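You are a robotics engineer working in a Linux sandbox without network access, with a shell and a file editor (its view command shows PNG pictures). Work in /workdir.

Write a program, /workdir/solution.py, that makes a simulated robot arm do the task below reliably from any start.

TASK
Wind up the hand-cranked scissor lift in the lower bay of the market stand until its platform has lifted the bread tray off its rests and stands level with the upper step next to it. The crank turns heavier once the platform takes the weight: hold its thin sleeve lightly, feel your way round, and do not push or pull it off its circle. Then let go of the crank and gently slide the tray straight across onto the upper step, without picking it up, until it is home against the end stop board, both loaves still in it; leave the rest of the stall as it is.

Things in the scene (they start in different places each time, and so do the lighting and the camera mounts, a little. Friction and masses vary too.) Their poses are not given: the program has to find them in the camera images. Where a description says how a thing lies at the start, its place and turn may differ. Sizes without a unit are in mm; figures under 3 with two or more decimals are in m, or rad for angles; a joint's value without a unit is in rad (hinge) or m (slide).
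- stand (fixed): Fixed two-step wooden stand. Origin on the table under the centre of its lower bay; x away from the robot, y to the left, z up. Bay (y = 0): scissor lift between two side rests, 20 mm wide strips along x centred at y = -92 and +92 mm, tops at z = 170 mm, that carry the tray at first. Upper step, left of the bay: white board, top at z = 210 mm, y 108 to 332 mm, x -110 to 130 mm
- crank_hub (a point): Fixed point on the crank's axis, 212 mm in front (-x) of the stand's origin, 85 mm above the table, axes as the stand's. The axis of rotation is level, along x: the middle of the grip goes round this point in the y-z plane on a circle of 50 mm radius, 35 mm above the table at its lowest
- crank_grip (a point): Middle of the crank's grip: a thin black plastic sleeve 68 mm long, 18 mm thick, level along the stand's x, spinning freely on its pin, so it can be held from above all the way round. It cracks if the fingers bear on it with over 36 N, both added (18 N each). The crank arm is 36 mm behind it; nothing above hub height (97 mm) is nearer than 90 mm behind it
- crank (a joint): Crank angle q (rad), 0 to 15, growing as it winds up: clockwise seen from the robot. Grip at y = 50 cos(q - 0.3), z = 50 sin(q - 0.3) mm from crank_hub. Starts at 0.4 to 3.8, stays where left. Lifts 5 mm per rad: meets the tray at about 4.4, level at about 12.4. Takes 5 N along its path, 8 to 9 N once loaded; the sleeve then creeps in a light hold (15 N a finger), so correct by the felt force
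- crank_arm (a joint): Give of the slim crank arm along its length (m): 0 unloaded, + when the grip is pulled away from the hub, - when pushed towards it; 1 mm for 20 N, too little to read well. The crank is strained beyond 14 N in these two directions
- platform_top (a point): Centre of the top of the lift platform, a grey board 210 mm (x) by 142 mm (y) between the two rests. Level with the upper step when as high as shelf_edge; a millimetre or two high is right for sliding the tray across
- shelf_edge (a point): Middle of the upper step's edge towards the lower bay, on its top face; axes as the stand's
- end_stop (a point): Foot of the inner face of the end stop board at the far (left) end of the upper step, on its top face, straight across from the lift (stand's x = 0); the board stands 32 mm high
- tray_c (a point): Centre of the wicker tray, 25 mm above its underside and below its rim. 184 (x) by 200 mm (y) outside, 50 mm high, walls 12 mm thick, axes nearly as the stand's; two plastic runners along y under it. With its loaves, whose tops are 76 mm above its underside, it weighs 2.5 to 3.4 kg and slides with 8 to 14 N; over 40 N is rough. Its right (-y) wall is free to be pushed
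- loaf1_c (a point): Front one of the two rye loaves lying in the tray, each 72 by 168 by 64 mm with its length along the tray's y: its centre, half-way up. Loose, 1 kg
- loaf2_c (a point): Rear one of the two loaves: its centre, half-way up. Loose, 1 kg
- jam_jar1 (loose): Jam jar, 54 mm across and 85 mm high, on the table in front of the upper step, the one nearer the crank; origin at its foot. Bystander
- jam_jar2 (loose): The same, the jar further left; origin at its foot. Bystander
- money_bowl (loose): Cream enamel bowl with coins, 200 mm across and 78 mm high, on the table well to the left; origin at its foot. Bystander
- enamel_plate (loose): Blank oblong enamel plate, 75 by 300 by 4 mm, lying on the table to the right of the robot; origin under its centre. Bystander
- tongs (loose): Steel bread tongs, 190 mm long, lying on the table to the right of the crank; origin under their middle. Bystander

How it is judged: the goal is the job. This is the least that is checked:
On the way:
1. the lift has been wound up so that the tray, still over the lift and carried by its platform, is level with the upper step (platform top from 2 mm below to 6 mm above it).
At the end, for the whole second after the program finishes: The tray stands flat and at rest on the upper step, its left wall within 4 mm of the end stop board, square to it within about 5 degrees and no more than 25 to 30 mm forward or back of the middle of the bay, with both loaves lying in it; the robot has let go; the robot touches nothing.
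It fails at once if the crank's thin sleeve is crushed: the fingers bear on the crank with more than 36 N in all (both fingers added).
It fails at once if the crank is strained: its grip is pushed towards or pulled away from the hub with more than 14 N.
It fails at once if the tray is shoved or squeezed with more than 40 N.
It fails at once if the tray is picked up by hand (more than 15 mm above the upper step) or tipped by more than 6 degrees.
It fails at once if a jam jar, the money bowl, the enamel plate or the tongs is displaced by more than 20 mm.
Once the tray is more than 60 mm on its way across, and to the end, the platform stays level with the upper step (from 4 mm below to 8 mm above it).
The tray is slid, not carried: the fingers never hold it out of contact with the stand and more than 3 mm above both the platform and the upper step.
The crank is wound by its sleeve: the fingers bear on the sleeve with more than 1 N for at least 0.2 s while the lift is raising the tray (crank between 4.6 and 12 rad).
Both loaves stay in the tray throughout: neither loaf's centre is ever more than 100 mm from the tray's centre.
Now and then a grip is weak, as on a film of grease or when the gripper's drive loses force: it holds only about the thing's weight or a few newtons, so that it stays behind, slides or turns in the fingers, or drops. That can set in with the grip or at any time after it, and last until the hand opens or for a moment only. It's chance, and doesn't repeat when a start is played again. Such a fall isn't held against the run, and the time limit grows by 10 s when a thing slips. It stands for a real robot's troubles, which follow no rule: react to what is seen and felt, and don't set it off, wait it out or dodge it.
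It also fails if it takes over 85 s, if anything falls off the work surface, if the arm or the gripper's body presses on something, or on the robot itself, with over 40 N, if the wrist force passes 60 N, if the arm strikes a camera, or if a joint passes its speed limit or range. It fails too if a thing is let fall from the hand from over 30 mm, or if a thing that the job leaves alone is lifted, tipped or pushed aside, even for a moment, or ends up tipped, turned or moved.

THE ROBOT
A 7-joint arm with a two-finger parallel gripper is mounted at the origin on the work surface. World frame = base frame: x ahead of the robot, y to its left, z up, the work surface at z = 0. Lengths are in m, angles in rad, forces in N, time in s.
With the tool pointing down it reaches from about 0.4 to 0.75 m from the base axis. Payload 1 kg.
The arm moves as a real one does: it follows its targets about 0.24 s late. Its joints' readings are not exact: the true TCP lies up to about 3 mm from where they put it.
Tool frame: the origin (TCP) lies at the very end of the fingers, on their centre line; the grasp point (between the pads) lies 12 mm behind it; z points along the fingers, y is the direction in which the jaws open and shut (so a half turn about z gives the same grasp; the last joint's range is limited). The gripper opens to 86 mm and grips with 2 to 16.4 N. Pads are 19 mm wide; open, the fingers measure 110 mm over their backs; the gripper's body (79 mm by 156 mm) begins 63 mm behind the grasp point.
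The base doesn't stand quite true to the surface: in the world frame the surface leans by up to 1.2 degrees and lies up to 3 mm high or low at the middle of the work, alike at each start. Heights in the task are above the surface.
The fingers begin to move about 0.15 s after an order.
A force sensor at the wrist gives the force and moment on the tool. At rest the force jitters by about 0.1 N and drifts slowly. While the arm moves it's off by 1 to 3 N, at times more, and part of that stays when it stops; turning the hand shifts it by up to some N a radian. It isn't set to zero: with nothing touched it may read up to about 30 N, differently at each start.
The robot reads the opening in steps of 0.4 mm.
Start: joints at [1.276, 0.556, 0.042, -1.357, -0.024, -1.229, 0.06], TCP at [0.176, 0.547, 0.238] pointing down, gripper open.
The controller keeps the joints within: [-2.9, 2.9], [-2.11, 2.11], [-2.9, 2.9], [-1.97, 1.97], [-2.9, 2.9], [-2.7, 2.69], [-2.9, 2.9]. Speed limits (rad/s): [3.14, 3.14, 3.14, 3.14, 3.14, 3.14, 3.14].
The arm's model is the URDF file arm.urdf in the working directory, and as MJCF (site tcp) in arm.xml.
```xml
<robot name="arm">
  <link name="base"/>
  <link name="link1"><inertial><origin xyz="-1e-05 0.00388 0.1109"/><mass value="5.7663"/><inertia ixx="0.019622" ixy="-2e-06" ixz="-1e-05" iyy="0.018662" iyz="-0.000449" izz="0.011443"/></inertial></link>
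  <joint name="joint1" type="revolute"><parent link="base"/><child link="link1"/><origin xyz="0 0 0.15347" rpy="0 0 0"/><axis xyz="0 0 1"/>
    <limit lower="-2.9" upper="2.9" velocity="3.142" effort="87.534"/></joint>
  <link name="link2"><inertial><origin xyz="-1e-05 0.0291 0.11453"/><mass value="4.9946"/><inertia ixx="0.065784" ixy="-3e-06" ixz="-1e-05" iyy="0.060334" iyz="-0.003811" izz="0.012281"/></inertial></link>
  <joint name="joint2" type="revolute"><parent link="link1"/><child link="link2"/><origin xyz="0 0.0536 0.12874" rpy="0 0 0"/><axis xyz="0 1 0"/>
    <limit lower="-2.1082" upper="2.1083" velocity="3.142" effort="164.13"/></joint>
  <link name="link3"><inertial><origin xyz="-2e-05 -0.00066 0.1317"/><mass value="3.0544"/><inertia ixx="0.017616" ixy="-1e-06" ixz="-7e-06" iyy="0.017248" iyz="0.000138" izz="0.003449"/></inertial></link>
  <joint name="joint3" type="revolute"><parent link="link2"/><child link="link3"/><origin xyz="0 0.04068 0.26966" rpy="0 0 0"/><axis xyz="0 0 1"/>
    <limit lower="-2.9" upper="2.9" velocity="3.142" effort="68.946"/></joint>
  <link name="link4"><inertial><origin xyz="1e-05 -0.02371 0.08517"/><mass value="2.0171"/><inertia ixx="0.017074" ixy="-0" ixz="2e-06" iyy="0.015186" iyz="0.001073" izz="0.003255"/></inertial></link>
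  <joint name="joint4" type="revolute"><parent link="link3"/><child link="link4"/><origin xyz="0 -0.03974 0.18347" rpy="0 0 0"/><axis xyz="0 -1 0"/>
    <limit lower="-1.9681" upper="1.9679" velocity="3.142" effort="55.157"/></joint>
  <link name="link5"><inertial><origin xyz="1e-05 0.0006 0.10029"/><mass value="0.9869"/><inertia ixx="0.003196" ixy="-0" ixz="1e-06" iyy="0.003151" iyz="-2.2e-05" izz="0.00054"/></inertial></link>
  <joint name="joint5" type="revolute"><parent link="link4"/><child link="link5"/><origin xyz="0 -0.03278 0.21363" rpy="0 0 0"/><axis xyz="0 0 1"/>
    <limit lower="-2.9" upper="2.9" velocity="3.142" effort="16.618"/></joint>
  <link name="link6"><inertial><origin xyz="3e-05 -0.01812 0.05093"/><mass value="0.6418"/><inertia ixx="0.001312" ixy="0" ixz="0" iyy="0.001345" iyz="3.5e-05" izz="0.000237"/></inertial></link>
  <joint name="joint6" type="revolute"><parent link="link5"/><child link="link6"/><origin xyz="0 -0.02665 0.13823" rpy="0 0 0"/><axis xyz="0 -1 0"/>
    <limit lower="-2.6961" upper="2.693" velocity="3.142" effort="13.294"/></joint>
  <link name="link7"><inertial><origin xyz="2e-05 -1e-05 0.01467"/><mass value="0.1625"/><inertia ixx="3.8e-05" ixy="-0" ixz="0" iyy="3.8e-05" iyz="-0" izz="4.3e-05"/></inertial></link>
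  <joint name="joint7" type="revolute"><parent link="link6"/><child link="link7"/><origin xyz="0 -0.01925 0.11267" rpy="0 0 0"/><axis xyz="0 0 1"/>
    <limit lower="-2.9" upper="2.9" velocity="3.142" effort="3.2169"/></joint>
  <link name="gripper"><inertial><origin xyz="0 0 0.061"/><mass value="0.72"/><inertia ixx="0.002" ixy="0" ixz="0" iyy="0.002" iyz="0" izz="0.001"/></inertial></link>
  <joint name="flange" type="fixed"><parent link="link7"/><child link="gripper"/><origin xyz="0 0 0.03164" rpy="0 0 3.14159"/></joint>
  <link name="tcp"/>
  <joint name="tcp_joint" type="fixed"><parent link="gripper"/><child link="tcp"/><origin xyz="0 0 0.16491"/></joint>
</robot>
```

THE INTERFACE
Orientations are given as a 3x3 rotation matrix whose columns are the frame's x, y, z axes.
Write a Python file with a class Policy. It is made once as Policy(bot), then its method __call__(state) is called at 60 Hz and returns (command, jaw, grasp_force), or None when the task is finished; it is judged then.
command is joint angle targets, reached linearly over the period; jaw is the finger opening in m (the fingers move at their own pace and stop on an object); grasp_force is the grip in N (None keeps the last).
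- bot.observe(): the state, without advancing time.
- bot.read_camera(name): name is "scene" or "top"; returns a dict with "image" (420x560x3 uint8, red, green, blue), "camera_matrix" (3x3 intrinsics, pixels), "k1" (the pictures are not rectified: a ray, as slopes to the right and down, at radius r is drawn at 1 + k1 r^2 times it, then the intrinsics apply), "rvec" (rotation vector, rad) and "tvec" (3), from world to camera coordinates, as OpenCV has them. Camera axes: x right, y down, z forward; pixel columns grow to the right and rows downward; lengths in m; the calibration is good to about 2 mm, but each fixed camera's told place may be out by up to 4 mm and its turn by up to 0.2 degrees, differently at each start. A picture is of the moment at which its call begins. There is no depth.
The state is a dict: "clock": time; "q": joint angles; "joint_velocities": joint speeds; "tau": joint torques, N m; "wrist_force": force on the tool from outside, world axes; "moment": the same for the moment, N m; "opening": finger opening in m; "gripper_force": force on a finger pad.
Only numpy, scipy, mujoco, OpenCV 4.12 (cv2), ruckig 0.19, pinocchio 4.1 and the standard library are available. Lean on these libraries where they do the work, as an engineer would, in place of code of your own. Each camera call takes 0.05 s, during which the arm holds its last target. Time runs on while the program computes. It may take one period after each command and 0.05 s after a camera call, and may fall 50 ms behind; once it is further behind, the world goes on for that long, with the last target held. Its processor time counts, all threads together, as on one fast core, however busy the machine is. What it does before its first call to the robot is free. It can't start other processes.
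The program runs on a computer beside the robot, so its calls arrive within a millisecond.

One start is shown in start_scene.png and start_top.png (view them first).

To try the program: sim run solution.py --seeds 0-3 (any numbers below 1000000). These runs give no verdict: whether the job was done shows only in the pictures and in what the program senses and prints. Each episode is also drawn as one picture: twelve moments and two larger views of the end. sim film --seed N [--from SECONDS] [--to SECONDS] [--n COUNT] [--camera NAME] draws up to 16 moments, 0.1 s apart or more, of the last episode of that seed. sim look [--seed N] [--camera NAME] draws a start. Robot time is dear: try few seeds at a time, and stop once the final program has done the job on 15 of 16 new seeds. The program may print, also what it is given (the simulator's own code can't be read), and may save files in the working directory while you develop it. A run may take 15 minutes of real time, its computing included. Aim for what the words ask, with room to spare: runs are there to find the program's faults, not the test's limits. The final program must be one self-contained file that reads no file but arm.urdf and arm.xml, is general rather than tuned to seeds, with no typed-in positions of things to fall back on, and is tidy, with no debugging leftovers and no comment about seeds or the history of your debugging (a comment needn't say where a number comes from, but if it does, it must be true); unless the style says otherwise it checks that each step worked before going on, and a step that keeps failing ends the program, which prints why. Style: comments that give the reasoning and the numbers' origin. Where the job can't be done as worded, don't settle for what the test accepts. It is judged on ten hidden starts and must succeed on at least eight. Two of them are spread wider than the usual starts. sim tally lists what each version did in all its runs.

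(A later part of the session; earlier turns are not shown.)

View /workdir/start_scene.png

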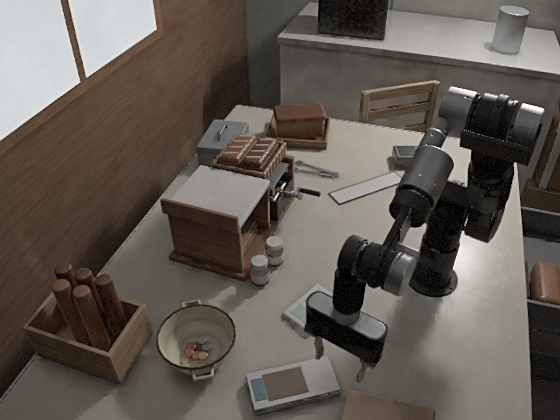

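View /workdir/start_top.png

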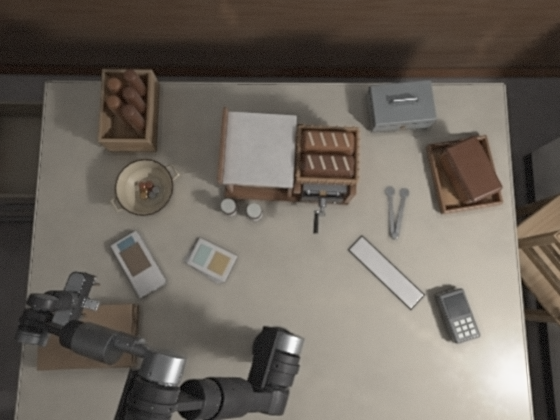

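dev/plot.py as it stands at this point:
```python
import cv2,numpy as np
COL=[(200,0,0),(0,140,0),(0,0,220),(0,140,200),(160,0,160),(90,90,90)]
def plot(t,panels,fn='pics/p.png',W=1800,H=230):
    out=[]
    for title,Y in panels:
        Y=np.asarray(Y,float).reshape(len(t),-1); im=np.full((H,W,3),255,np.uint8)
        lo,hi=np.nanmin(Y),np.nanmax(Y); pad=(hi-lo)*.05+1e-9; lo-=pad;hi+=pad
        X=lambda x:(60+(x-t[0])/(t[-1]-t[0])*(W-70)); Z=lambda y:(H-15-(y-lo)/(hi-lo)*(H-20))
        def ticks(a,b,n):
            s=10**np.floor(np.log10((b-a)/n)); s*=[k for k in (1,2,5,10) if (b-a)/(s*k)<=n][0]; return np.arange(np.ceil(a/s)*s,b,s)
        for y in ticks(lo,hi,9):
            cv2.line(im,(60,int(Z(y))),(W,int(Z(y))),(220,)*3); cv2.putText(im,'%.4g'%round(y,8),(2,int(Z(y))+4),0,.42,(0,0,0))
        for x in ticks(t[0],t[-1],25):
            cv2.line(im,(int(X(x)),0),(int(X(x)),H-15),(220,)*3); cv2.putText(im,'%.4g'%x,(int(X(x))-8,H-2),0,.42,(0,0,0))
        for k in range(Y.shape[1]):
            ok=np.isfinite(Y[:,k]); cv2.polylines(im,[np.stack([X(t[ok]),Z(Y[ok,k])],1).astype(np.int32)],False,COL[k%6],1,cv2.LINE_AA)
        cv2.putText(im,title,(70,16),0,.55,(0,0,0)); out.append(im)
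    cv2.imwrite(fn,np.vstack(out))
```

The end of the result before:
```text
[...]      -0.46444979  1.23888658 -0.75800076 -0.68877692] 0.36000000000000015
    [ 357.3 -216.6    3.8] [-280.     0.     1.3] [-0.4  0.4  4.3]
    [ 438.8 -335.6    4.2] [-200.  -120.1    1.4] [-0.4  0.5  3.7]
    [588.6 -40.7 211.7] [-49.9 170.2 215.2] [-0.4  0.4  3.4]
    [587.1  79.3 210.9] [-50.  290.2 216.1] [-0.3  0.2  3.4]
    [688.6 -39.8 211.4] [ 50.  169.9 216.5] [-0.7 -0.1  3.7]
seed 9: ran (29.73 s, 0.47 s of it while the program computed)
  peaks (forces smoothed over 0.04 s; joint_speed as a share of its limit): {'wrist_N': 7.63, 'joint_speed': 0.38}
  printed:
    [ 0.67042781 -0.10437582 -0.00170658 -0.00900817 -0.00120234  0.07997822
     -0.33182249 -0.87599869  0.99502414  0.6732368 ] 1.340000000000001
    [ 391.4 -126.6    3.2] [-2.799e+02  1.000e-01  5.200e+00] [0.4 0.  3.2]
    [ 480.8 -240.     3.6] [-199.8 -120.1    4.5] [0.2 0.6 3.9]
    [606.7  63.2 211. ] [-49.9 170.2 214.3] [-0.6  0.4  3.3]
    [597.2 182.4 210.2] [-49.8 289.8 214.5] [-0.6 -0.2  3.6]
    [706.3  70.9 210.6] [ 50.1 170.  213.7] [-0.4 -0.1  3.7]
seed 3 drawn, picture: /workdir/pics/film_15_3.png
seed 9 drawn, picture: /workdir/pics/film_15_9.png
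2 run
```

```bash
cd /workdir; cat > solution.py <<'E'
"""Wind the scissor lift up to the upper step, then slide the bread tray across to the end stop.

The stand, the crank's sleeve and the tray are found by fitting their known shapes to both
cameras.  That is good to a few millimetres; the rest is done by feel.  Lengths are in m, and
points are in the stand's frame unless they are called world.  Sizes and loads of the things
are the task's; "measured" marks what comes from logs of this arm.
"""
import cv2
import mujoco
import numpy as np
from scipy.ndimage import map_coordinates
from scipy.optimize import least_squares, minimize
from scipy.spatial.transform import Rotation

cv2.setNumThreads(1)

DT = 1 / 60
LAG = 0.24
EX, EY, EZ = np.eye(3)

# The stand.
STEP_X, STEP_Y, STEP_Z = (-0.110, 0.130), (0.108, 0.332), 0.210
STEP_THICK = 0.012              # judged from the pictures
STOP_TOP = STEP_Z + 0.032
REST_Z = 0.170
TRAY_HALF, TRAY_HEIGHT, TRAY_WALL = np.array([0.092, 0.100]), 0.050, 0.012

# The crank.
HUB = np.array([-0.212, 0.0, 0.085])
RADIUS, PHASE, SLEEVE_THICK = 0.050, 0.3, 0.018
Q_START = (0.4, 3.8)
Q_LOADED, Q_LEVEL, LIFT_PER_RAD = 4.4, 12.4, 0.005
Q_GOAL = Q_LEVEL + 0.0015 / LIFT_PER_RAD    # "a millimetre or two high"
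DRAG_FREE, DRAG_LOADED = 5.0, 8.5

# Holding and winding.
# TCP from the sleeve's middle.  13 mm towards the robot keeps the gripper's body (39.5 mm to
# either side) off the crank arm and hub, 36 mm behind; 11 mm down puts it between the pads.
HOLD = np.array([-0.013, 0.0, -0.011])
JAW_OPEN = 0.048                # 15 mm spare on each side, twice the cameras' error
GRIP_SEEK, GRIP_HOLD = 3.0, 15.0    # N a finger; the sleeve cracks at 18
WIND_RATE = 0.5                 # rad/s
# The hand gives way to a force at this speed, m/s per N.  With the arm's measured 1 to 4 N/mm
# the loop closes at 1 to 5 rad/s, which its lag allows.
GIVE = 0.0012

# With the elbow in line, joint 4 ends its range 0.46 m from the base, beyond the crank.
# Joint 3 swung to -0.9 rad brings that in to 0.38 m.
SWING_CRANK, SWING_TRAY = -0.9, 0.0
CLEAR_Z = 0.32                  # finger tips above everything on the stand (loaves: 0.29)


class Failure(Exception):
    """A step cannot be completed; the message says why."""


def spoke(q):
    """Unit vector from the hub to the sleeve at crank angle q."""
    a = np.asarray(q) - PHASE
    return np.stack([0 * a, np.cos(a), np.sin(a)], -1)


def tangent(q):
    return spoke(q + np.pi / 2)


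def crank_angle(offset, near):
    """Crank angle that points along offset, on the turn closest to near."""
    return near + np.arctan2(offset @ tangent(near), offset @ spoke(near))


def turn_z(angle):
    return Rotation.from_rotvec(angle * EZ).as_matrix()


def ramp(duration):
    """Minimum-jerk progress from 0 to 1, one value per period."""
    u = np.linspace(0, 1, int(duration / DT) + 2)[1:]
    return u ** 3 * (10 - 15 * u + 6 * u ** 2)


# ---------------------------------------------------------------------------- seeing

class View:
    """One picture with its calibration."""

    def __init__(self, shot):
        rgb = shot["image"].astype(np.float32)
        self.K, self.k1, self.t = shot["camera_matrix"], shot["k1"], np.ravel(shot["tvec"])
        self.R = Rotation.from_rotvec(np.ravel(shot["rvec"])).as_matrix()
        self.grey = rgb.mean(2)
        # Ratios hold up under changing light; the added constants calm the noise in the dark.
        self.log_grey = np.log(self.grey + 10)
        self.brown = (rgb[..., 0] - rgb[..., 2]) / (rgb.sum(2) + 15)

    def project(self, world):
        c = world @ self.R.T + self.t
        ray = c[..., :2] / c[..., 2:]
        ray = ray * (1 + self.k1 * (ray ** 2).sum(-1, keepdims=True))
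        return ray * np.diag(self.K)[:2] + self.K[:2, 2]

    def pixels_per_metre(self, world):
        return self.K[0, 0] / np.linalg.norm(self.R @ world + self.t)


def sample(channel, uv):
    return map_coordinates(channel, [uv[..., 1], uv[..., 0]], order=1, mode="nearest")


def normal_to(direction):
    return direction[..., ::-1] * [1, -1] / np.linalg.norm(direction, axis=-1, keepdims=True)


class Stand:
    """The stand's pose (x, y, z, roll, pitch, yaw), then a pixel shift for each camera.

    The shifts take up the error of the camera mounts, so that things on the stand are placed
    against it much better than against the world.
    """

    def __init__(self, values):
        self.origin = values[:3]
        self.R = Rotation.from_euler("xyz", values[3:6]).as_matrix()
        self.shift = {"top": values[6:8], "scene": values[8:10]}

    def to_world(self, points):
        return points @ self.R.T + self.origin

    def from_world(self, points):
        return (points - self.origin) @ self.R

    def pixels(self, views, name, points):
        return views[name].project(self.to_world(points)) + self.shift[name]


def search_stand(top):
    """Rough (x, y, yaw): match a plan of the stand, white step beside brown tray, to the top view."""
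    cell = 0.004
    xs, ys = np.arange(0.2, 1.1, cell), np.arange(-0.7, 0.8, cell)     # all the arm could work on
    gx, gy = np.meshgrid(xs, ys, indexing="ij")
    uv = top.project(np.stack([gx, gy, np.full_like(gx, STEP_Z)], -1))
    brown, grey = np.clip(sample(top.brown, uv), 0, 0.2), sample(top.grey, uv)
    px, py = np.meshgrid(np.arange(-0.20, 0.20, cell), np.arange(-0.18, 0.42, cell), indexing="ij")
    matches = []
    for yaw in np.radians(np.arange(-30, 31, 2)):
        x, y = np.cos(yaw) * px + np.sin(yaw) * py, np.cos(yaw) * py - np.sin(yaw) * px

        def box(x_range, y_range):
            return (x > x_range[0]) & (x < x_range[1]) & (y > y_range[0]) & (y < y_range[1])

        # The tray, the end stop, and the stand's foot where it shows in front of the step.
        wood = (box(*np.outer(TRAY_HALF, [-1, 1])) | box(STEP_X, (0.334, 0.350))
                | box((-0.160, -0.115), (0.100, 0.310))).astype(np.float32)
        score = (cv2.matchTemplate(brown, wood, cv2.TM_CCOEFF_NORMED)
                 + cv2.matchTemplate(grey, box(STEP_X, STEP_Y) - wood, cv2.TM_CCOEFF_NORMED)) / 2
        i, j = np.unravel_index(score.argmax(), score.shape)
        matches.append((score[i, j], xs[i] - px[0, 0], ys[j] - py[0, 0], yaw))
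    score, *pose = max(matches)
    if score < 0.5:     # the stand scores over 0.7
        raise Failure(f"the stand is not in the top picture (match {score:.2f})")
    return pose


def step_outline():
    """The white step's outline as each camera sees it: (camera, end, end, way into the white)."""
    (x0, x1), (y0, y1), z = STEP_X, STEP_Y, STEP_Z
    return [("top", (x0, y0, z), (x0, y1, z), EX),
            ("top", (x1, y0, z), (x1, y1, z), -EX),
            ("top", (x0, y0, z), (x1, y0, z), EY),
            ("top", (x0, y1, z), (x1, y1, z), -EY),
            ("scene", (x0, y0, z), (x1, y0, z), EY),
            ("scene", (x0, y1, STOP_TOP), (x1, y1, STOP_TOP), -EY),
            ("scene", (x0, y0 + 0.02, z - STEP_THICK), (x0, y1 - 0.02, z - STEP_THICK), EZ),
            ("scene", (x1, y0, z), (x1, y1 - 0.04, z), -EX)]


def find_edges(grey, uv, normals, reach):
    """The steepest rise in brightness within reach pixels along each normal, and whether it is clear."""
    steps = np.arange(-reach, reach + 0.01, 0.25)
    normals = normals[:, None]
    line = uv[:, None] + steps[:, None] * normals
    rise = sample(grey, line + 0.75 * normals) - sample(grey, line - 0.75 * normals)
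    best, peak = rise.argmax(1), rise.max(1)
    weight = np.clip(rise - 0.7 * peak[:, None], 0, None) * (abs(steps - steps[best, None]) < 1.3)
    found = (weight[..., None] * line).sum(1) / (weight.sum(1, keepdims=True) + 1e-9)
    return found, (peak > 8) & (best > 0) & (best < len(steps) - 1)


def locate_stand(views):
    """Refine the rough match on the step's outline in both pictures."""
    x, y, yaw = search_stand(views["top"])
    prior = np.array([x, y, 0, 0, 0, yaw, 0, 0, 0, 0])
    # The table is within 3 mm and about a degree of z = 0; a mount's error is about a pixel.
    spread = np.array([0.05, 0.05, 0.002, 0.006, 0.006, 0.2, 1.1, 1.1, 1.2, 1.2])
    values = prior
    for reach in (6, 3, 2):
        stand, edges = Stand(values), []
        for name, start, end, inward in step_outline():
            points = np.linspace(start, end, 26)[2:-2]
            uv = stand.pixels(views, name, points)
            normals = normal_to(np.gradient(uv, axis=0))
            inside = stand.pixels(views, name, points + 0.001 * inward) - uv
            normals *= np.sign((inside * normals).sum(1, keepdims=True))
            found, clear = find_edges(views[name].grey, uv, normals, reach)
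            edges.append((name, points[clear], found[clear], normals[clear]))

        def misses(v):
            trial = Stand(v)
            return np.concatenate([((trial.pixels(views, name, points) - found) * normals).sum(1)
                                   for name, points, found, normals in edges])

        def residuals(v):
            # Cauchy loss on the edges only: shadows and glints make false ones.
            miss = misses(v)
            return np.r_[np.sign(miss) * 0.5 * np.sqrt(np.log1p((miss / 0.5) ** 2)), (v - prior) / spread]

        values = least_squares(residuals, values, x_scale=spread, max_nfev=30).x
    fitting = (abs(misses(values)) < 1).sum()
    if fitting < 80:
        raise Failure(f"only {fitting} of 176 points of the step's outline fit the pictures")
    return Stand(values)


def sleeve_contrast(views, stand, centres):
    """How much darker than both its sides a sleeve at each centre would be, per camera."""
    along = np.linspace(-0.028, 0.028, 12)[:, None] * EX
    contrasts = []
    for name, view in views.items():
        uv = stand.pixels(views, name, centres[:, None] + along)
        across = normal_to(uv[:, -1:] - uv[:, :1])
        half = SLEEVE_THICK / 2 * view.pixels_per_metre(stand.to_world(HUB))
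        left, *core, right = [sample(view.log_grey, uv + d * across).mean(1)
                              for d in (-half - 1.2, -0.55 * half, 0, 0.55 * half, half + 1.2)]
        contrasts.append(np.minimum(left, right) - np.mean(core, 0))
    return np.array(contrasts)


def locate_sleeve(views, stand, low, high):
    """The crank angle between low and high, and the sleeve's middle.

    The sleeve's shadow is a dark bar too, but only the sleeve is on the circle in both views.
    """
    angles = np.arange(low, high, 0.02)
    q = angles[sleeve_contrast(views, stand, HUB + RADIUS * spoke(angles)).sum(0).argmax()]
    nudges = np.mgrid[0:1, -10:11, -10:11].reshape(3, -1).T * 0.0005
    centres = HUB + RADIUS * spoke(q) + nudges
    contrast = sleeve_contrast(views, stand, centres)
    best = contrast.sum(0).argmax()
    if contrast[:, best].sum() < 0.6 or contrast[:, best].min() < 0.1:     # it gives 1.2 and more in all
        raise Failure("the crank's sleeve is not to be seen")
    return crank_angle(centres[best] - HUB, q), centres[best]


def rim_contrast(views, name, stand, poses, height):
    """How well a tray at each (x, y, yaw), its underside at height, fits one picture.

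    The rim is brighter than the gap inside it and browner than what lies outside it.
    """
    corners = np.array([[1, 1], [-1, 1], [-1, -1], [1, -1], [1, 1]])
    share = np.linspace(0.12, 0.88, 14)[:, None, None]
    square = (corners[:-1] + share * np.diff(corners, axis=0)).reshape(-1, 2)
    x, y, yaw = np.atleast_2d(poses).T[..., None]

    def ring(channel, inset):
        u, v = (square * (TRAY_HALF - inset)).T
        points = np.stack(np.broadcast_arrays(x + np.cos(yaw) * u - np.sin(yaw) * v,
                                              y + np.sin(yaw) * u + np.cos(yaw) * v,
                                              height + TRAY_HEIGHT), -1)
        return sample(channel, stand.pixels(views, name, points)).mean(1)

    view = views[name]
    return (ring(view.log_grey, TRAY_WALL / 2) - ring(view.log_grey, TRAY_WALL + 0.004)
            + 4 * (ring(view.brown, TRAY_WALL / 2) - ring(view.brown, -0.006)))


def locate_tray(views, stand, near_y, height):
    """The tray's (x, y, yaw) within 30 mm of (0, near_y), from the top picture."""
    unit = np.array([0.003, 0.003, 0.03])
    poses = np.mgrid[-10:11, -10:11, -3:4].reshape(3, -1).T * unit + [0, near_y, 0]
    rough = poses[rim_contrast(views, "top", stand, poses, height).argmax()]
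    fit = minimize(lambda d: -rim_contrast(views, "top", stand, rough + d * unit, height)[0], np.zeros(3),
                   method="Nelder-Mead", options={"initial_simplex": np.eye(4, 3, -1) / 2, "xatol": 0.05})
    if -fit.fun < 0.25:
        raise Failure(f"the tray is not where it should be (match {-fit.fun:.2f})")
    return rough + fit.x * unit


# ---------------------------------------------------------------------------- the arm

class Arm:
    """Kinematics, and how the servos yield."""

    # Measured: each joint's servo gain and the spring between it and its link (N m/rad), and its
    # dry friction (N m).  Under load the servos stop integrating, so both load and friction
    # show as position error: up to 15 mm at the fingers.
    GAIN = np.array([1150, 2300, 1000, 750, 390, 380, 90])
    SPRING = np.array([1440, 2900, 1200, 1000, 340, 300, 1000])
    FRICTION = np.array([3.9, 10.5, 4.2, 3.1, 1.05, 0.7, 0.15])
    SOLVED = [0, 1, 3, 4, 5, 6]     # joint 3 is set by hand, as the swing of the elbow

    def __init__(self):
        self.model = mujoco.MjModel.from_xml_path("arm.xml")
        self.data = mujoco.MjData(self.model)

    def pose(self, joints):
        self.data.qpos[:] = joints
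        mujoco.mj_kinematics(self.model, self.data)
        return self.data.site("tcp").xpos.copy(), self.data.site("tcp").xmat.reshape(3, 3).copy()

    def jacobian(self, joints):
        self.pose(joints)
        mujoco.mj_comPos(self.model, self.data)
        jac = np.zeros((6, 7))
        mujoco.mj_jacSite(self.model, self.data, jac[:3], jac[3:], self.model.site("tcp").id)
        return jac

    def gravity(self, joints):
        self.data.qpos[:] = joints
        mujoco.mj_forward(self.model, self.data)
        return self.data.qfrc_bias.copy()

    def joint_rates(self, joints, twist):
        rates = np.zeros(7)
        rates[self.SOLVED] = np.linalg.solve(self.jacobian(joints)[:, self.SOLVED], twist)
        return rates

    def solve(self, position, rotation, swing, guess):
        joints = guess.copy()
        joints[2] = swing
        for _ in range(60):
            p, R = self.pose(joints)
            error = np.r_[position - p, Rotation.from_matrix(rotation @ R.T).as_rotvec()]
            if np.linalg.norm(error) < 1e-6:
                # 0.02 rad are left for the servos' error.
                if (abs(joints) < self.model.jnt_range[:, 1] - 0.02).all():
                    return joints
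                break
            step = self.joint_rates(joints, error)
            joints += step / max(1, abs(step).max() / 0.2)
        raise Failure(f"the arm cannot reach {position.round(3)}")


class Circle:
    """The circle the hand goes round while it holds the sleeve, learnt from the joints' readings.

    A Kalman filter on its centre.  The first guess is sure along the spoke and doubtful across
    it; later the centre can only wander up or down, as the sleeve creeps between the pads.
    """

    STIFFNESS = 12000       # N/m, measured: crank arm and fingers together

    def __init__(self, hand, q):
        self.q = q
        self.centre = hand - RADIUS * spoke(q)
        self.first_centre = self.centre.copy()
        self.cov = 0.003 ** 2 * np.outer(tangent(q), tangent(q)) + 0.0005 ** 2 * np.diag([0, 1, 1])
        self.miss = 0.0

    def update(self, hand, force):
        """Take in one reading; returns the angle turned since the last."""
        q = crank_angle(hand - self.centre, self.q)
        turned, out = q - self.q, spoke(q)
        self.miss = (hand - self.centre) @ out + force @ out / self.STIFFNESS - RADIUS
        # Readings are weighed by the angle turned (0.4 mm for each 0.1 rad): standing still teaches nothing.
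        self.cov += abs(turned) * np.diag([0, 0.0002, 0.0006]) ** 2
        gain = self.cov @ out / (out @ self.cov @ out + 0.0004 ** 2 * 0.1 / max(abs(turned), 1e-6))
        self.centre += gain * self.miss
        self.cov -= np.outer(gain, out @ self.cov)
        self.q = crank_angle(hand - self.centre, q)
        return turned


# ---------------------------------------------------------------------------- the job

class Policy:
    """The job is a generator, advanced once a period; each step leaves its orders in the attributes."""

    def __init__(self, bot):
        self.bot, self.arm = bot, Arm()
        self.state = bot.observe()
        self.stand = None
        self.joints = self.state["q"].copy()
        self.lead = np.zeros(7)                 # added to the joints to make up for the servos' yield
        self.target, self.yaw, self.swing = None, 0.0, 0.0
        self.jaw, self.grip = JAW_OPEN, GRIP_SEEK
        self.felt = self.state["wrist_force"].copy()
        self.zero = self.felt.copy()
        self.script = self.job()

    def __call__(self, state):
        self.state = state
        self.felt += (state["wrist_force"] - self.felt) * 0.4      # smoothed over about 0.04 s
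        try:
            next(self.script)
        except StopIteration:
            return None
        return self.joints + self.lead, self.jaw, self.grip

    def job(self):
        try:
            yield from self.raise_lift()
            yield from self.slide_tray()
            print("done: the tray is home")
        except Failure as failure:
            print(f"stopped: {failure}")

    # ---- senses

    @property
    def hand(self):
        return self.stand.from_world(self.arm.pose(self.state["q"])[0])

    @property
    def force(self):
        return (self.felt - self.zero) @ self.stand.R

    def tare(self):
        """Zero the wrist sensor once the arm has caught up; nothing may be touched."""
        yield from self.wait(LAG + 0.15)
        readings = []
        for _ in range(12):
            readings.append(self.state["wrist_force"])
            yield
        self.zero = np.mean(readings, 0)

    def look(self, locate):
        """Run locate on fresh pictures, up to three times."""
        for tries_left in (2, 1, 0):
            try:
                return locate({name: View(self.bot.read_camera(name)) for name in ("top", "scene")})
            except Failure:
                if not tries_left:
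                    raise
            yield from self.wait(0.3)

    # ---- moves

    def wait(self, duration):
        for _ in range(round(duration / DT)):
            yield

    def solve(self, target, yaw, swing):
        """Joints for the tool pointing down at target; at yaw 0 the jaws shut along the stand's y."""
        rotation = self.stand.R @ turn_z(yaw) @ np.diag([1, -1, -1])
        return self.arm.solve(self.stand.to_world(target), rotation, swing, self.joints)

    def aim(self, target):
        self.target, self.joints = target, self.solve(target, self.yaw, self.swing)

    def travel(self, target, yaw, swing):
        """Joint-space move above the stand, at up to 1.3 rad/s."""
        start, end = self.joints, self.solve(target, yaw, swing)
        for u in ramp(max(0.8, 1.875 * abs(end - start).max() / 1.3)):
            self.joints = start + u * (end - start)
            yield
        self.target, self.yaw, self.swing = target, yaw, swing

    def line(self, target, speed=0.2, guard=None):
        """Straight move at the given mean speed.  Returns False if it met more than guard newtons."""
        start = self.target
        for u in ramp(max(0.5, np.linalg.norm(target - start) / speed)):
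            self.aim(start + u * (target - start))
            yield
            if guard and np.linalg.norm(self.force) > guard:
                self.aim(self.hand)
                return False
        return True

    def rise(self):
        yield from self.line(np.r_[self.target[:2], CLEAR_Z])

    def stand_aside(self):
        """Wait to the right of the tray, where the arm hides neither it nor the crank."""
        yield from self.travel(np.array([-0.10, -0.26, CLEAR_Z]), 0.0, SWING_TRAY)
        yield from self.wait(LAG)

    # ---- the crank

    def raise_lift(self):
        """Look, take hold, wind, let go, until a look finds the crank at its goal."""
        self.stand = yield from self.look(locate_stand)
        low, high = Q_START[0] - 0.2, Q_START[1] + 0.2
        for attempt in range(6):
            q, sleeve = yield from self.look(lambda views: locate_sleeve(views, self.stand, low, high))
            height = (q - Q_LEVEL) * LIFT_PER_RAD
            if height > 0.004:
                raise Failure(f"the lift is {1000 * height:.1f} mm too high")
            if height > 0.0005:
                return
            if attempt == 5:
                raise Failure(f"five holds wound the crank only to {q:.1f} rad")
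            trouble = yield from self.take_sleeve(sleeve)
            if not trouble:
                q, trouble = yield from self.wind(q)
            if trouble:
                print(f"letting go at {q:.1f} rad: {trouble}")
            yield from self.let_go()
            yield from self.stand_aside()
            # The hand has counted the turns; the cameras say where on the turn the crank stayed.
            low, high = q - 1.5, q + 1.0

    def take_sleeve(self, sleeve):
        """Close on the sleeve from above.  Returns what went wrong, or None."""
        hold = sleeve + HOLD
        yield from self.travel(np.r_[hold[:2], CLEAR_Z], 0.0, SWING_CRANK)
        yield from self.line(hold + 0.035 * EZ)
        yield from self.tare()
        if not (yield from self.line(hold, speed=0.04, guard=4.0)):
            return "the fingers met something on the way down"
        # One finger arrives first.  So close gently and give way until the sleeve is centred,
        # and only then grip harder.
        for _ in range(round(4 / DT)):
            self.jaw = max(0.0, self.jaw - 0.04 * DT)
            self.aim(self.target + GIVE * self.force * [0.5, 1, 0.5] * DT)
            yield
            if self.state["opening"] < SLEEVE_THICK - 0.004:
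                return "the fingers closed on nothing"
            if self.state["opening"] < SLEEVE_THICK + 0.001:
                self.grip = min(GRIP_HOLD, self.grip + 30 * DT)
                if self.state["gripper_force"] > 0.9 * GRIP_HOLD:
                    return None
        return "the fingers did not get a firm hold"

    def wind(self, q):
        """Turn the crank from q to its goal.  Returns the angle reached and any trouble.

        The hand moves along the tangent at its measured place on the circle, and gives way to
        whatever force is felt along the spoke and the axis.
        """
        arm, circle = self.arm, Circle(self.hand, q)
        began, rate, slid = self.state["clock"], 0.0, 0.0
        usual_drag = 0.8 * (DRAG_LOADED if q > Q_LOADED else DRAG_FREE)
        # The friction that the servos are leaning on already needs no lead.
        leaning = np.clip(self.state["tau"] - arm.gravity(self.state["q"]), -arm.FRICTION, arm.FRICTION)
        while True:
            force, elapsed = self.force, self.state["clock"] - began
            turned = circle.update(self.hand, force)
            q = circle.q
            strain, drag = force @ spoke(q), -force @ tangent(q)
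            if q + rate * LAG > Q_GOAL:
                return q, None

            # A crank that follows resists; a hand that moves on without the drag is sliding.
            if drag < 0.6 * usual_drag:
                slid = max(0.0, slid + turned * RADIUS)
            else:
                slid = max(0.0, slid - abs(turned) * RADIUS)
                usual_drag += (drag - usual_drag) * abs(turned) / 0.5
            if abs(self.state["opening"] - SLEEVE_THICK) > 0.002 or self.state["gripper_force"] < 0.6 * GRIP_HOLD:
                return q, "the grip gave way"
            if slid > 0.004 or abs(circle.miss) > 0.002 or abs(circle.centre - circle.first_centre)[2] > 0.007:
                return q, "the sleeve slid in the fingers"
            if abs(strain) > 10 or drag > 2 * DRAG_LOADED or elapsed > 50:
                return q, "the crank binds"

            # Slow down for the goal, and while the strain is high so that giving way catches up.
            wanted = min(WIND_RATE * np.clip((8 - abs(strain)) / 4, 0.1, 1), 0.1 + Q_GOAL - q)
            rate += np.clip(wanted - rate, -3 * DT, 0.8 * DT)
            ahead = q + rate * LAG
            give = GIVE * (strain * spoke(q) + 0.5 * force[0] * EX)
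            self.aim(self.target + (rate * RADIUS * tangent(ahead) + give) * DT)

            along = self.stand.R @ tangent(ahead)
            load = np.interp(ahead, [Q_LOADED - 0.1, Q_LOADED + 0.1], [DRAG_FREE, DRAG_LOADED])
            torque = arm.jacobian(self.joints)[:3].T @ (load * along)
            moving = np.tanh(arm.joint_rates(self.joints, np.r_[RADIUS * along, 0, 0, 0]) / 0.01)
            friction = arm.FRICTION * moving - leaning * np.isin(range(7), arm.SOLVED)
            self.lead = min(1, elapsed / 0.6) * ((torque + friction) / arm.GAIN + torque / arm.SPRING)
            yield

    def let_go(self):
        """Open, drop the lead so that the hand does not spring on, and lift clear."""
        self.lead = np.zeros(7)
        self.aim(self.hand)
        self.jaw = JAW_OPEN
        yield from self.wait(0.5)
        self.grip = GRIP_SEEK
        if self.state["opening"] < SLEEVE_THICK + 0.01:
            yield from self.wait(1.0)
            if self.state["opening"] < SLEEVE_THICK + 0.01:
                raise Failure("the fingers do not open")
        yield from self.rise()

    # ---- the tray

    def slide_tray(self):
        """Push the tray home, and look whether it got there."""
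        home = STEP_Y[1] - TRAY_HALF[1]
        tray = yield from self.look(lambda views: locate_tray(views, self.stand, 0.0, STEP_Z))
        for _ in range(2):
            yield from self.push(tray, home)
            yield from self.stand_aside()
            tray = yield from self.look(lambda views: locate_tray(views, self.stand, home, STEP_Z))
            if abs(home - tray[1]) < 0.004 and abs(tray[0]) < 0.025 and abs(tray[2]) < np.radians(4):
                return
        raise Failure(f"the tray ended at x = {tray[0]:.3f}, y = {tray[1]:.3f}, turned by {tray[2]:.2f}")

    def push(self, tray, home):
        """Push the tray's right wall with both fingers, spread so that it cannot slew, up to the stop."""
        # The finger tips are half-way up the wall, so the gripper's body passes 24 mm over the
        # loaves; they start 20 mm short of it (the pads are 19 mm wide).
        touching = tray[1] - TRAY_HALF[1] - 0.0095
        start = np.array([tray[0], touching - 0.020, STEP_Z + TRAY_HEIGHT / 2])
        self.jaw = 0.084
        yield from self.travel(np.r_[start[:2], CLEAR_Z], np.pi / 2, SWING_TRAY)
        yield from self.tare()
        if not (yield from self.line(start, speed=0.08, guard=8.0)):
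            yield from self.rise()
            raise Failure("the fingers met something beside the tray")

        end = touching + home - tray[1]
        speed, sliding, trouble = 0.0, [], None
        while True:
            y, push = self.hand[1], -self.force[1]
            if touching + 0.02 < y < end - 0.02:
                sliding.append(push)
            # Home is 7 N more than sliding took (14 N at most, if it has not slid yet).
            near_end = y > end - 0.02
            limit = (np.median(sliding[-60:]) if sliding else 14.0) + 7
            if near_end and push > limit:
                break
            if np.linalg.norm(self.force) > 27:
                trouble = f"the tray jams {1000 * (end - y):.0f} mm short of the stop"
                break
            if y > end + 0.02:
                trouble = "the end stop was not felt"
                break
            # Slowly onto the wall and onto the stop, briskly between them.
            wanted = np.interp(y, [touching + 0.005, touching + 0.02], [0.015, 0.045])
            wanted = min(wanted, np.interp(y, [end - 0.035, end - 0.010], [0.045, 0.010]))
            speed += np.clip(wanted - speed, -0.2 * DT, 0.1 * DT)
            self.aim(self.target + speed * DT * EY)
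            yield
        yield from self.line(np.r_[start[0], self.hand[1] - 0.015, start[2]], speed=0.04)
        yield from self.rise()
        if trouble:
            raise Failure(trouble)
E
cat > dev/wrap.py <<'E'

import pickle as _pk, zlib as _z, time as _t
_Base=Policy; _C=Circle; _cur=[None]
class Circle(_C):
    def __init__(s,*a): _C.__init__(s,*a); _cur[0]=s
def _spy(name):
    f=globals()[name]
    def g(*a):
        r=f(*a); print('  ',name,'t=%.1f'%_P[0].state['clock'],np.round(np.hstack(r),4) if name!='locate_stand' else r.origin.round(4)); return r
    globals()[name]=g
for _n in ('locate_sleeve','locate_tray','locate_stand'): _spy(_n)
_P=[None]
class _Bot:
    def __init__(s,b): s.b=b; s.shots=[]
    def observe(s): return s.b.observe()
    def read_camera(s,n):
        r=s.b.read_camera(n); s.shots.append((n,r)); return r
class Policy(_Base):
    def __init__(s,bot):
        _Base.__init__(s,_Bot(bot)); s.log=[]; _P[0]=s; s.ph=0
    def _ph(s,k,g):
        s.ph=k; r=yield from g; s.ph=0; return r
    def take_sleeve(s,*a): return s._ph(1,_Base.take_sleeve(s,*a))
    def wind(s,*a): return s._ph(2,_Base.wind(s,*a))
    def let_go(s,*a): return s._ph(3,_Base.let_go(s,*a))
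    def push(s,*a): return s._ph(4,_Base.push(s,*a))
    def __call__(s,st):
        st=INJECT_IN(s,st) if 'INJECT_IN' in globals() else st
        r=_Base.__call__(s,st)
        if r is not None and 'INJECT' in globals(): r=INJECT(s,r,_cur[0])
        c=_cur[0]
        if s.stand is not None and r is not None:
            s.log.append(dict(st,cmd=r[0],jaw=r[1],grip=r[2],ph=s.ph,F=s.force,hand=s.hand,target=s.target if s.target is not None else s.hand,cq=c.q if c else np.nan,miss=c.miss if c else np.nan,cen=c.centre-HUB-HOLD if c else np.full(3,np.nan)))
        if r is None:
            h=_z.crc32(s.bot.shots[0][1]['tvec'].tobytes())
            _pk.dump(dict(log=s.log,shots=s.bot.shots,stand=vars(s.stand) if s.stand else None),open(f'/workdir/data/run_{h}.pkl','wb'))
            g=lambda k:np.array([l[k] for l in s.log]); ph=g('ph');F=g('F');q=g('cq')
            w=ph==2; msg=f'   id {h}'
            if w.any():
                fr=(F*spoke(q)).sum(1); ft=-(F*tangent(q)).sum(1); i=np.where(w)[0]
                msg+=' | wind %.1fs strain %.1f..%.1f drag max %.1f Fx %.1f miss %.1f qend %.2f cen %s dz %.1f'%(w.sum()/60,fr[w].min(),fr[w].max(),ft[w].max(),abs(F[w,0]).max(),abs(g('miss')[w]).max()*1e3,q[i[-1]],(g('cen')[i[-1]]*1e3).round(1),np.ptp(g('cen')[w,2])*1e3)
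                msg+=' | grasp %.1f release strain %.1f'%(np.linalg.norm(F[i[0]-90:i[0]],axis=1).max(),abs(fr[i[-1]:i[-1]+60]).max())
            p=(ph==4)&(g('hand')[:,2]<.25)
            if p.any(): msg+=' | push max %.1f med %.1f y %.1f'%(np.linalg.norm(F[p],axis=1).max(),np.median(-F[p,1]),g('hand')[p,1].max()*1e3)
            print(msg)
        return r
E
cat > dev/go.sh <<'E'
cd /workdir; cat solution.py dev/wrap.py $2 > dev/try.py; sim run dev/try.py --seeds $1
E
cat > dev/a4.py <<'E'
import sys,pickle; sys.path[:0]=['dev','.']
from solution import *; from plot import plot
D=pickle.load(open(f'data/run_{sys.argv[1]}.pkl','rb'));L=D['log']
g=lambda k:np.array([l[k] for l in L]); t=g('clock');F=g('F');q=g('cq')
m=(t>float(sys.argv[2]))&(t<float(sys.argv[3])) if len(sys.argv)>2 else t>0
w=np.where(g('ph')==2,1,np.nan)
plot(t[m],[(n,y[m]) for n,y in [('hand',g('hand')*1e3),('F',F),('strain,drag,q',np.c_[(F*spoke(q)).sum(1),-(F*tangent(q)).sum(1),q]),('open,gf,ph',np.c_[np.minimum(g('opening')*1e3,30),g('gripper_force'),g('ph')]),('cy cz miss',np.c_[g('cen')[:,1:],g('miss')]*1e3),('hand-target',np.clip((g('hand')-np.stack([np.interp(t-.24,t,c) for c in g('target').T],1))*1e3,-15,15))]])
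E
time sh dev/go.sh 3
```

```text
seed 3: ran (35.52 s, 0.17 s of it while the program computed)
  peaks (forces smoothed over 0.04 s; joint_speed as a share of its limit): {'wrist_N': 11.93, 'joint_speed': 0.4}
  printed:
       locate_stand t=0.0 [ 6.384e-01 -2.102e-01 -4.000e-04]
       locate_sleeve t=0.0 [ 0.4274 -0.212   0.0506  0.0915]
    stopped: the crank's sleeve is not to be seen
       id 886645138 | wind 24.0s strain -4.1..4.5 drag max 9.9 Fx 6.4 miss 0.1 qend 12.67 cen [-0.1  1.6  1.3] dz 1.1 | grasp 1.4 release strain 1.6
seed 3 drawn, picture: /workdir/pics/film_16_3.png
1 run

real	1m32.467s
user	0m0.058s
sys	0m0.019s
```

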